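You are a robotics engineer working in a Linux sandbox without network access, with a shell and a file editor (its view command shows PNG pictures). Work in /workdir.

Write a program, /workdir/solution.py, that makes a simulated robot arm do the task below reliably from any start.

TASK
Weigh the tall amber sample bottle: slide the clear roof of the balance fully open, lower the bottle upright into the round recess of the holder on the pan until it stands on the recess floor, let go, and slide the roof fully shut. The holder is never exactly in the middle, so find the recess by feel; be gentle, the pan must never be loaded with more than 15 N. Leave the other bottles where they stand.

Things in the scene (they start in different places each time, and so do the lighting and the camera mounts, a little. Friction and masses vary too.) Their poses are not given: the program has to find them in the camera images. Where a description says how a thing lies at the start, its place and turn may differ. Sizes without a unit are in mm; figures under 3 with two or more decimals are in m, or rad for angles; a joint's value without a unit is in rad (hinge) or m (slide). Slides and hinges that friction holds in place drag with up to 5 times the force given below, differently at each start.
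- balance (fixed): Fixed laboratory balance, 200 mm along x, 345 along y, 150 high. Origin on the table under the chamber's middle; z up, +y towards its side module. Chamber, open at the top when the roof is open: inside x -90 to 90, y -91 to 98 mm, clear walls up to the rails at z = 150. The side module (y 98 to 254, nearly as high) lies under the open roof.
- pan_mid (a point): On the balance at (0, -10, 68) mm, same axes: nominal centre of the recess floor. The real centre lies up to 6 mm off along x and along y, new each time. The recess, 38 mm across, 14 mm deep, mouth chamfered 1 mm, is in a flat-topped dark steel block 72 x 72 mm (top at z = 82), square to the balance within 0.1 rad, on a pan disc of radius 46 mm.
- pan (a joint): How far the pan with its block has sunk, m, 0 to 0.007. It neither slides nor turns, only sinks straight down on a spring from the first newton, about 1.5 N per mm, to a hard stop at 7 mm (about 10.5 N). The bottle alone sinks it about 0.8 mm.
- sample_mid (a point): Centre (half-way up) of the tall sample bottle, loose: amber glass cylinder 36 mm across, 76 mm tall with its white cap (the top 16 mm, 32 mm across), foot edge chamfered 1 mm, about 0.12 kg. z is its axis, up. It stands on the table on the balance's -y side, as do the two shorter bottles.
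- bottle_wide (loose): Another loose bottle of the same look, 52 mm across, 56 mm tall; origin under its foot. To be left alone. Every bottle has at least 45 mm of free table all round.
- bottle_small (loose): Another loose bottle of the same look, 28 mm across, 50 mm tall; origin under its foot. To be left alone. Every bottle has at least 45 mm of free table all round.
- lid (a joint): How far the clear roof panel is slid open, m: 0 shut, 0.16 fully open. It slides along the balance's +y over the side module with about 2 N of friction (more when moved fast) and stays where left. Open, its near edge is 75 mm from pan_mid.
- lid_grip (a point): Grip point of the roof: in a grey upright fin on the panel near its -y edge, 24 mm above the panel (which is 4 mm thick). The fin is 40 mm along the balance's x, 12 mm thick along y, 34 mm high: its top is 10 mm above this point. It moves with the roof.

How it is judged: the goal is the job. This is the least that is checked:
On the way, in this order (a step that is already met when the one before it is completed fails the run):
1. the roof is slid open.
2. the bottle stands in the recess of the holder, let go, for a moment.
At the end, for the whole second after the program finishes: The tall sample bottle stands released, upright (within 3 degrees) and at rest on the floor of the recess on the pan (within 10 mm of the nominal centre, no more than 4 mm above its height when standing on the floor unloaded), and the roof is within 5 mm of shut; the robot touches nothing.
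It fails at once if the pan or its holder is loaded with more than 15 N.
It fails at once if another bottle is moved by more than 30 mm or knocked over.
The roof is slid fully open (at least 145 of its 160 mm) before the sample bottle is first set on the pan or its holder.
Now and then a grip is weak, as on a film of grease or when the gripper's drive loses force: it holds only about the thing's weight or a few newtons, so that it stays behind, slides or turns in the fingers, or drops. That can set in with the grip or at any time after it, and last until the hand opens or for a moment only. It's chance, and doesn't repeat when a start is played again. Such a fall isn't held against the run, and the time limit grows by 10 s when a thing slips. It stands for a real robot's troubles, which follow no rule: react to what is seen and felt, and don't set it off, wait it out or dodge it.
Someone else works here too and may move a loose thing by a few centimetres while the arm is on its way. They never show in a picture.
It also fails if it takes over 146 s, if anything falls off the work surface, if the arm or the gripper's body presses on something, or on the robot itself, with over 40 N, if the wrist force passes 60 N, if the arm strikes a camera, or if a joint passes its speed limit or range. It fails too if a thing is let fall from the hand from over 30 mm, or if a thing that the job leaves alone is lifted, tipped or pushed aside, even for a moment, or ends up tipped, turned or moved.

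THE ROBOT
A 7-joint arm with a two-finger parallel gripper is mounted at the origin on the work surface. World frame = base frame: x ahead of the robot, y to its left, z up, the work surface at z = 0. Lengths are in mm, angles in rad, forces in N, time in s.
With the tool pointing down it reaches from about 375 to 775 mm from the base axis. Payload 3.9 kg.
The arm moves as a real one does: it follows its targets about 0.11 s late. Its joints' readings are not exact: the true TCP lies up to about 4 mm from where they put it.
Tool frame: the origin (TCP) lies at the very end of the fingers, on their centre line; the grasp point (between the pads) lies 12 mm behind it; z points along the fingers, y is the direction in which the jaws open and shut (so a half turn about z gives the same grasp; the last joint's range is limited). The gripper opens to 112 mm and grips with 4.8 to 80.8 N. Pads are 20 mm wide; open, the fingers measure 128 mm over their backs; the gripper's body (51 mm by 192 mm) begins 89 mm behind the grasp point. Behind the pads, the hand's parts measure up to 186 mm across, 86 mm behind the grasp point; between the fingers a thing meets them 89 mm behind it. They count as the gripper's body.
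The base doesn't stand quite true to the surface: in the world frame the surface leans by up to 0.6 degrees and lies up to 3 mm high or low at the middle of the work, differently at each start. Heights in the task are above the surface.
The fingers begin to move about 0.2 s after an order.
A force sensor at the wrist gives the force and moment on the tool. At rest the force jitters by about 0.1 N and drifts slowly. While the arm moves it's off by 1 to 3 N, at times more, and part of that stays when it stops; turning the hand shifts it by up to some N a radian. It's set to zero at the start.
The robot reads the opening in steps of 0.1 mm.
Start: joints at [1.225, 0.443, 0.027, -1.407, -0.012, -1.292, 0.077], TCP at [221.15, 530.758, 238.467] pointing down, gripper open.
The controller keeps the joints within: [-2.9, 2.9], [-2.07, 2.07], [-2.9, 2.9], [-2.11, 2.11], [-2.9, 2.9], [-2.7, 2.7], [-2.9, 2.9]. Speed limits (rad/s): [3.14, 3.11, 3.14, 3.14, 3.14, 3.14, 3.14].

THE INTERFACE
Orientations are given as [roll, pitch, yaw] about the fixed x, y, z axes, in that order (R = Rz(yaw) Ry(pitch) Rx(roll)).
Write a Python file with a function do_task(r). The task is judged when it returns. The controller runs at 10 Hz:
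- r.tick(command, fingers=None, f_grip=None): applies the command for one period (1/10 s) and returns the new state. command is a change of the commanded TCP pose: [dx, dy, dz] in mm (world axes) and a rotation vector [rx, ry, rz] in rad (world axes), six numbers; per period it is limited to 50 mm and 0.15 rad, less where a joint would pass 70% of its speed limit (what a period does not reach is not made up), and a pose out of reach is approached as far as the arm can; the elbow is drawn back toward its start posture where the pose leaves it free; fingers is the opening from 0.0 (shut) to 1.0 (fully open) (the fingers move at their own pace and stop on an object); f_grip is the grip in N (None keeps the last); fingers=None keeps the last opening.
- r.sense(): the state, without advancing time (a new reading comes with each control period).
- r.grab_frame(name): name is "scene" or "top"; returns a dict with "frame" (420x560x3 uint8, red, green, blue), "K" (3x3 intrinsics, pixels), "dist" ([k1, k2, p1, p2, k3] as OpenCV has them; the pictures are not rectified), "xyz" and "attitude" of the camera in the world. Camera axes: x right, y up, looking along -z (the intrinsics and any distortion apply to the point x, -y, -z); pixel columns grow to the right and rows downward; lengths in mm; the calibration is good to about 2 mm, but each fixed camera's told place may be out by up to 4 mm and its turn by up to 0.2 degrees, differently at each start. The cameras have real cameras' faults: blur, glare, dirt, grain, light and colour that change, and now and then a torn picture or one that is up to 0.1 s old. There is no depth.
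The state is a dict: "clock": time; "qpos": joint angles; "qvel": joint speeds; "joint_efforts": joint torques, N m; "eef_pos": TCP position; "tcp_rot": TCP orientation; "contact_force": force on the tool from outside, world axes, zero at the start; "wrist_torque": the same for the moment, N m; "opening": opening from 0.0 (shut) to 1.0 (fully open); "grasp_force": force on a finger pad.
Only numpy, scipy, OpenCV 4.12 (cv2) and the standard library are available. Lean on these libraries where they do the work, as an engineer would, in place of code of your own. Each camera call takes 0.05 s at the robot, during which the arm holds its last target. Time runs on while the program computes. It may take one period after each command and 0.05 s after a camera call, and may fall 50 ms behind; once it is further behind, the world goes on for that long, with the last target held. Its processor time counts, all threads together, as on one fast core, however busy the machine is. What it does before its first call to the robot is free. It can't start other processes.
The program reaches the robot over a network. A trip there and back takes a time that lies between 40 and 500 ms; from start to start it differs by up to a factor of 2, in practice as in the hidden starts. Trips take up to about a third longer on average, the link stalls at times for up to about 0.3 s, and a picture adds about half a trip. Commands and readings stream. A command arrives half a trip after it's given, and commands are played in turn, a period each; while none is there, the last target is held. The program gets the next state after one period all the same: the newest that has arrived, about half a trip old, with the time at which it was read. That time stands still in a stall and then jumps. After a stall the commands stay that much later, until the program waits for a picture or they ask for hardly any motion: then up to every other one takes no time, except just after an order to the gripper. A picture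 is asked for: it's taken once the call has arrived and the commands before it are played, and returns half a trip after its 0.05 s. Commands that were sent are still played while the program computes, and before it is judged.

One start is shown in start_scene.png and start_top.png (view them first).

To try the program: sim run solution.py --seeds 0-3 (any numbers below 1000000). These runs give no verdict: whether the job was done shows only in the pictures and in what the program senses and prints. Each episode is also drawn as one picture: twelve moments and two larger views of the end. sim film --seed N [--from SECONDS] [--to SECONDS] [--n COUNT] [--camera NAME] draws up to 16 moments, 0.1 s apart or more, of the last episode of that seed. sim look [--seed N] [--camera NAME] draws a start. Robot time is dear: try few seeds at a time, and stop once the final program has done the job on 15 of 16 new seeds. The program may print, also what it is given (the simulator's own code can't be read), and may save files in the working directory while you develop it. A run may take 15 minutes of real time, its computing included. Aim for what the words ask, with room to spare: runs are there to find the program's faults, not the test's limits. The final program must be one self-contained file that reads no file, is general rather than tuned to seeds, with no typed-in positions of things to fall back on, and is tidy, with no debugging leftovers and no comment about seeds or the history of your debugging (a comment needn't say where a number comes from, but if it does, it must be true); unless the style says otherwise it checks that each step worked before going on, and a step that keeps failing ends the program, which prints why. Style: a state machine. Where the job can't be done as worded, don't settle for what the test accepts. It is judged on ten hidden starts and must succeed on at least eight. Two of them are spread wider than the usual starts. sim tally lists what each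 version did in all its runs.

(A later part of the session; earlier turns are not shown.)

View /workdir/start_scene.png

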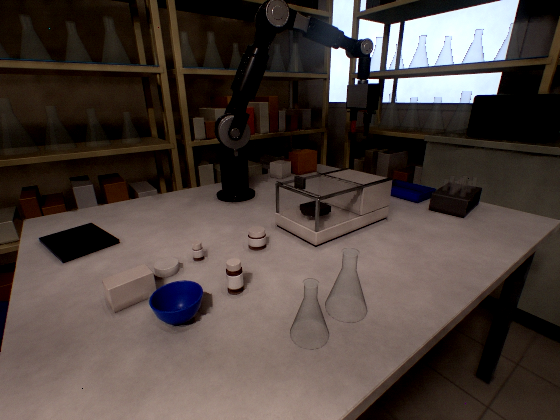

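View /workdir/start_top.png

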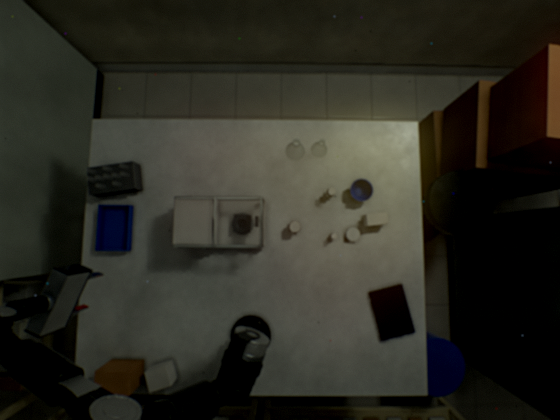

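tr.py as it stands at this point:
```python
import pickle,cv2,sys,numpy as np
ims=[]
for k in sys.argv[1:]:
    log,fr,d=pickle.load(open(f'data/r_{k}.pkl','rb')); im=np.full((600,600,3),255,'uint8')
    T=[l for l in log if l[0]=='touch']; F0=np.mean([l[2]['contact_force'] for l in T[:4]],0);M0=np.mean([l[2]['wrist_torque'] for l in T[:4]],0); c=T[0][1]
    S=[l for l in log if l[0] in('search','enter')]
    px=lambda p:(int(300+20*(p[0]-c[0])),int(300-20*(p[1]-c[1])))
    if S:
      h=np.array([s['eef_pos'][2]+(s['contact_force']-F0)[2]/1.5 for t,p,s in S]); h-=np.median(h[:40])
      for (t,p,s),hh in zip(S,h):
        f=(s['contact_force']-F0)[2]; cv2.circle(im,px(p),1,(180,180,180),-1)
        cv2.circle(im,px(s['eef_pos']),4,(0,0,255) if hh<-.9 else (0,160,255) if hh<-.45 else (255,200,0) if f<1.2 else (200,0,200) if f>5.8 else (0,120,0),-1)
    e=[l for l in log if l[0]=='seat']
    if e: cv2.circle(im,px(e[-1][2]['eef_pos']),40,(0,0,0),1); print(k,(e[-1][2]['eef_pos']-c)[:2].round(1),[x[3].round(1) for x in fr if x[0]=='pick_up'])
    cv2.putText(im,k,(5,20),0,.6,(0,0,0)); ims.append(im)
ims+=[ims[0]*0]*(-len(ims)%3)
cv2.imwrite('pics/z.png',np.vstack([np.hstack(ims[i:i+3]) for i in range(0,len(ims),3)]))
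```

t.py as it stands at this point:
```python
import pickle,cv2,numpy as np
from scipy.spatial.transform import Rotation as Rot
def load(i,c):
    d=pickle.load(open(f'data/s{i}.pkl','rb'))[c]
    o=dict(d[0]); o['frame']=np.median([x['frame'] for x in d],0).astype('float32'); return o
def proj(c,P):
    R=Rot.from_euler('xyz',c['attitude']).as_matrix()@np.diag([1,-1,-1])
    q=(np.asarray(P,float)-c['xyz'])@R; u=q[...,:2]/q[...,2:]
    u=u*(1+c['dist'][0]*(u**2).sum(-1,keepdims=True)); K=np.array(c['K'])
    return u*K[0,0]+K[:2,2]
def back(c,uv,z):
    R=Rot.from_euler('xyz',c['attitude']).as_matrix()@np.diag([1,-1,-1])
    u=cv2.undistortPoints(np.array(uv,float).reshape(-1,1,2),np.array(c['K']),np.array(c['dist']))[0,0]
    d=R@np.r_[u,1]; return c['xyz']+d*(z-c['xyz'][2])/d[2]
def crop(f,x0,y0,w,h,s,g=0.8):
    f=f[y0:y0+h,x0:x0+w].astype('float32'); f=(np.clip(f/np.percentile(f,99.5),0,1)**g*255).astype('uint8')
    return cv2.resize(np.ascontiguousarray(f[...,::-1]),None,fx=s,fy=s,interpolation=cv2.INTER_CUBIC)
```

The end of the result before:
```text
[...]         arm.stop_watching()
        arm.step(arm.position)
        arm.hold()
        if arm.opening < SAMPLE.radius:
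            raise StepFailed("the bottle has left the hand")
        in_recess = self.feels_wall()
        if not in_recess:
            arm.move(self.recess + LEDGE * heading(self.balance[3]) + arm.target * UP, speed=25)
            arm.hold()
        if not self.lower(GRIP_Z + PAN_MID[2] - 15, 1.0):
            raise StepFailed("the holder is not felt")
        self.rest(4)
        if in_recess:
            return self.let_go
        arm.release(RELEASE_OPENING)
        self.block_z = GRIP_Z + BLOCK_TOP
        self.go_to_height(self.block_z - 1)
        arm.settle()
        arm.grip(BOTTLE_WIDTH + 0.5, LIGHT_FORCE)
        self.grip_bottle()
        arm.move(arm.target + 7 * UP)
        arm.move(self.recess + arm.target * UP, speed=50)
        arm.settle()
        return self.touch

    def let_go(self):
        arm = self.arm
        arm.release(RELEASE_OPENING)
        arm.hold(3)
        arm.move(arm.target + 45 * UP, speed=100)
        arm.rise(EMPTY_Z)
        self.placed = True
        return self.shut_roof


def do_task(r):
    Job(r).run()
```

```bash
cd /workdir; sim run solution.py --seeds 100-107
```

```text
seed 100: ran (73.71 s, 1.38 s of it while the program computed)
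  peaks (forces smoothed over 0.04 s; joint_speed as a share of its limit): {'wrist_N': 21.69, 'joint_speed': 0.39}
  printed:
    55.3 s: floor felt 13.9 mm deep; at most 8.7 N on the holder
    Done after 72.0 s: the bottle is in the recess and the roof is shut.
seed 101: ran (72.53 s, 1.22 s of it while the program computed)
  peaks (forces smoothed over 0.04 s; joint_speed as a share of its limit): {'wrist_N': 23.39, 'joint_speed': 0.49}
  printed:
    52.0 s: floor felt 13.6 mm deep; at most 3.9 N on the holder
    Done after 70.7 s: the bottle is in the recess and the roof is shut.
seed 102: ran (79.68 s, 1.58 s of it while the program computed)
  peaks (forces smoothed over 0.04 s; joint_speed as a share of its limit): {'wrist_N': 27.91, 'joint_speed': 0.56}; upsets: ['sample was moved 26 mm at 23.7 s']
  printed:
    58.7 s: floor felt 14.2 mm deep; at most 6.0 N on the holder
    Done after 77.8 s: the bottle is in the recess and the roof is shut.
seed 103: ran (120.34 s, 1.66 s of it while the program computed)
  peaks (forces smoothed over 0.04 s; joint_speed as a share of its limit): {'wrist_N': 26.73, 'joint_speed': 0.33}; upsets: ['sample was moved 18 mm at 10.4 s']
  printed:
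    101.1 s: floor felt 14.0 mm deep; at most 4.7 N on the holder
    Done after 118.5 s: the bottle is in the recess and the roof is shut.
seed 104: ran (71.33 s, 1.2 s of it while the program computed)
  peaks (forces smoothed over 0.04 s; joint_speed as a share of its limit): {'wrist_N': 23.93, 'joint_speed': 0.46}
  printed:
    51.5 s: floor felt 13.9 mm deep; at most 5.2 N on the holder
    Done after 69.6 s: the bottle is in the recess and the roof is shut.
seed 105: ran (74.72 s, 1.68 s of it while the program computed)
  peaks (forces smoothed over 0.04 s; joint_speed as a share of its limit): {'wrist_N': 22.32, 'joint_speed': 0.47}; upsets: ['sample was moved 29 mm at 22.6 s']
  printed:
    55.7 s: floor felt 14.0 mm deep; at most 4.0 N on the holder
    Done after 73.1 s: the bottle is in the recess and the roof is shut.
seed 106: ran (74.19 s, 1.11 s of it while the program computed)
  peaks (forces smoothed over 0.04 s; joint_speed as a share of its limit): {'wrist_N': 26.67, 'joint_speed': 0.45}
  printed:
    54.1 s: floor felt 14.0 mm deep; at most 5.3 N on the holder
    Done after 72.6 s: the bottle is in the recess and the roof is shut.
seed 107: ran (74.61 s, 1.34 s of it while the program computed)
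  peaks (forces smoothed over 0.04 s; joint_speed as a share of its limit): {'wrist_N': 20.74, 'joint_speed': 0.42}
  printed:
    55.5 s: floor felt 13.9 mm deep; at most 5.2 N on the holder
    Done after 72.9 s: the bottle is in the recess and the roof is shut.
seed 100 drawn, picture: /workdir/pics/film_48_100.png
seed 101 drawn, picture: /workdir/pics/film_48_101.png
seed 102 drawn, picture: /workdir/pics/film_48_102.png
seed 103 drawn, picture: /workdir/pics/film_48_103.png
seed 104 drawn, picture: /workdir/pics/film_48_104.png
seed 105 drawn, picture: /workdir/pics/film_48_105.png
seed 106 drawn, picture: /workdir/pics/film_48_106.png
seed 107 drawn, picture: /workdir/pics/film_48_107.png
8 run
```

```bash
cd /workdir; cat > ends.py <<'E'
import cv2,sys,numpy as np
ims=[]
for f in sys.argv[1:]:
    im=cv2.imread(f)[675:]; ims.append(cv2.resize(im[130:330,760:1120],None,fx=1.7,fy=1.7,interpolation=cv2.INTER_CUBIC))
ims+=[ims[0]*0]*(-len(ims)%3)
cv2.imwrite('pics/ends.png',np.vstack([np.hstack(ims[i:i+3]) for i in range(0,len(ims),3)]))
E
python3 ends.py pics/film_48_10?.png; sim run x.py --seeds 103 | tee o.txt; python3 tr.py $(grep -o '[0-9]*_[0-9]* open_roof' o.txt | cut -d' ' -f1)
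```

View /workdir/pics/ends.png

View /workdir/pics/z.png

```text
seed 103: ran (119.84 s, 1.48 s of it while the program computed)
  peaks (forces smoothed over 0.04 s; joint_speed as a share of its limit): {'wrist_N': 25.99, 'joint_speed': 0.33}; upsets: ['sample was moved 18 mm at 10.2 s']
  printed:
    100.8 s: floor felt 14.0 mm deep; at most 5.6 N on the holder
    Done after 118.0 s: the bottle is in the recess and the roof is shut.
    9368_1108 open_roof@5 pick_up@18 carry@30 touch@35 search@45 enter@94 seat@97 let_go@101 shut_roof@104
    recess error [11.58 -2.22]
    peak pan force 5.3
seed 103 drawn, picture: /workdir/pics/film_49_103.png
1 run
9368_1108 [11.6 -2.2] [array([440.4, -48.6, 105. ]), array([439.8, -66.2, 105. ])]
```

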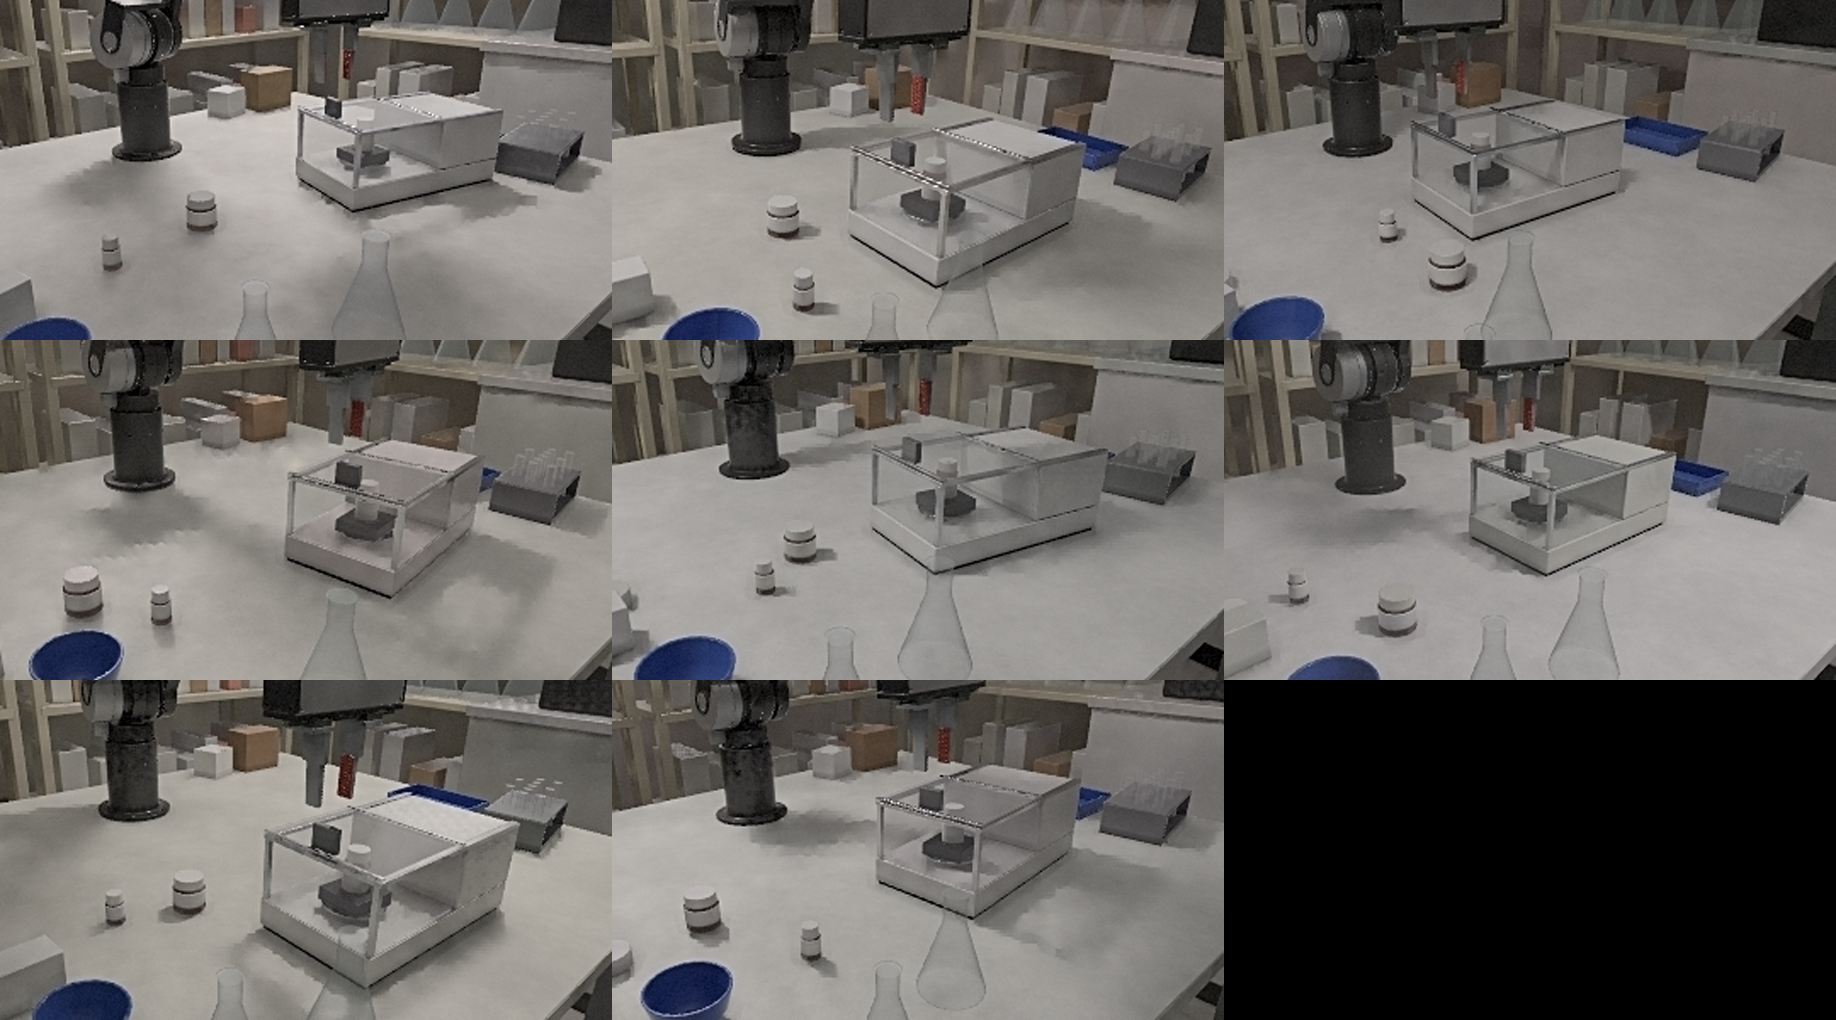

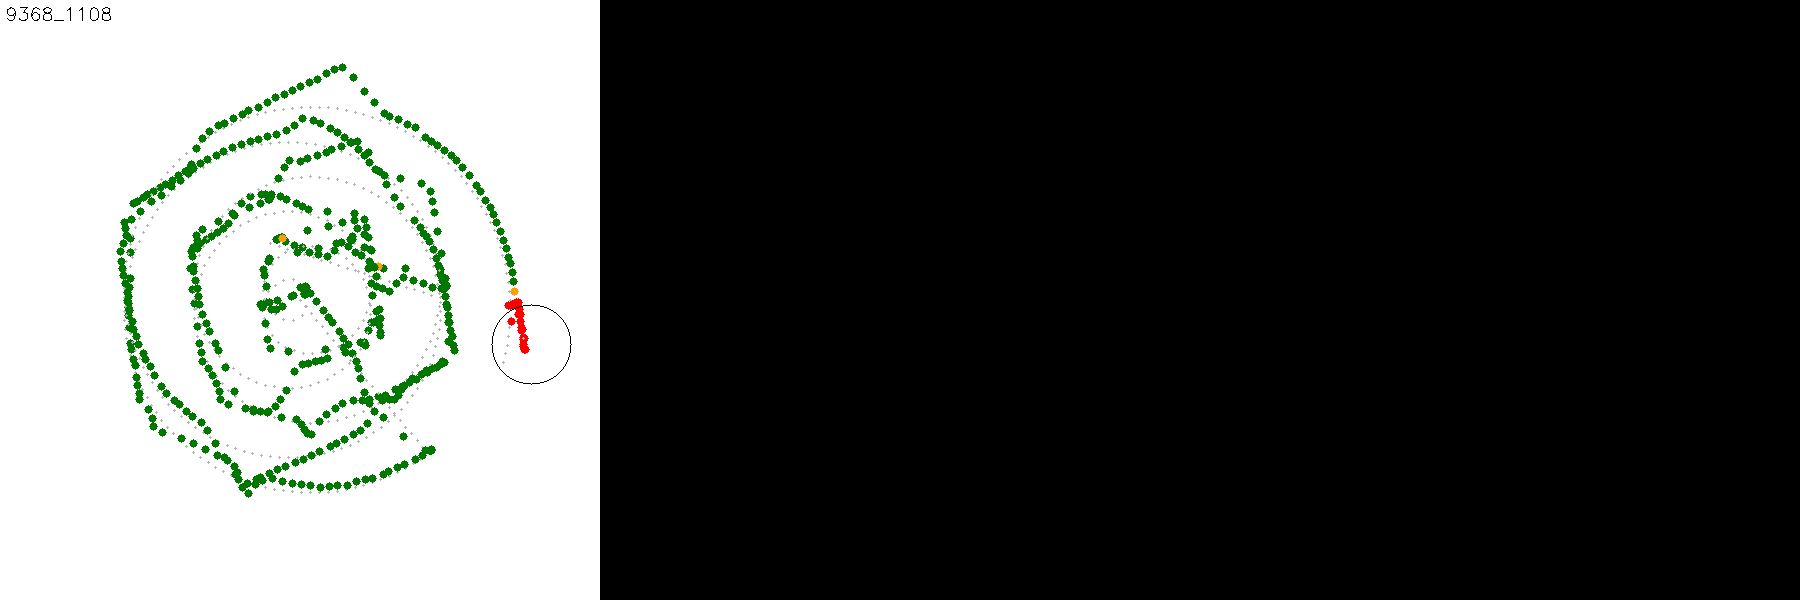

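```bash
cd /workdir; cat > q2.py <<'E'
import pickle,sys
exec(open('p_head.py').read()+open('p_vis.py').read())
from t import crop
log,fr,d=pickle.load(open('data/r_9368_1108.pkl','rb'))
S,T=View([x[2] for x in fr[:3]]),View([x[2] for x in fr[3:6]]); b,sc=find_balance(S,T); o=find_holder(S,T,b); print(b,sc,o,find_fin(S,b,np.arange(-6,90,3.)))
e=[s['eef_pos'] for t,p,s in log if t=='let_go'][0]; row=[]
for V,E in((S,SCENE_EDGES),(T,TOP_EDGES)):
    u=V.project(place(b,[0,70,80]))[0].astype(int); x0,y0=u[0]-70,u[1]-55; im=crop(V.rgb,x0,y0,140,110,7)
    def dots(px,c):
        for p in px.reshape(-1,2): cv2.circle(im,tuple(np.round((p-[x0,y0]+.5)*7-.5).astype(int).tolist()),2,c,-1)
    dots(V.project(place(b,E[0])),(0,0,255)); dots(box_outline(V,b,np.r_[PAN_MID[:2]+o,72],BLOCK_HALF)[0],(0,255,0)); dots(V.project(np.r_[e[:2],82+b[2]]),(0,255,255)); row.append(im)
cv2.imwrite('pics/z.png',np.hstack(row))
E
python3 q2.py
```

View /workdir/pics/z.png

```text
[ 5.84776478e+02  1.10096085e+02 -1.23673681e+01  1.76404886e-01] 0.9350451046798536 [ 0.94130969 -2.17905294] (array([27.36914062,  3.18359375]), np.float64(0.6983980093861784))
```

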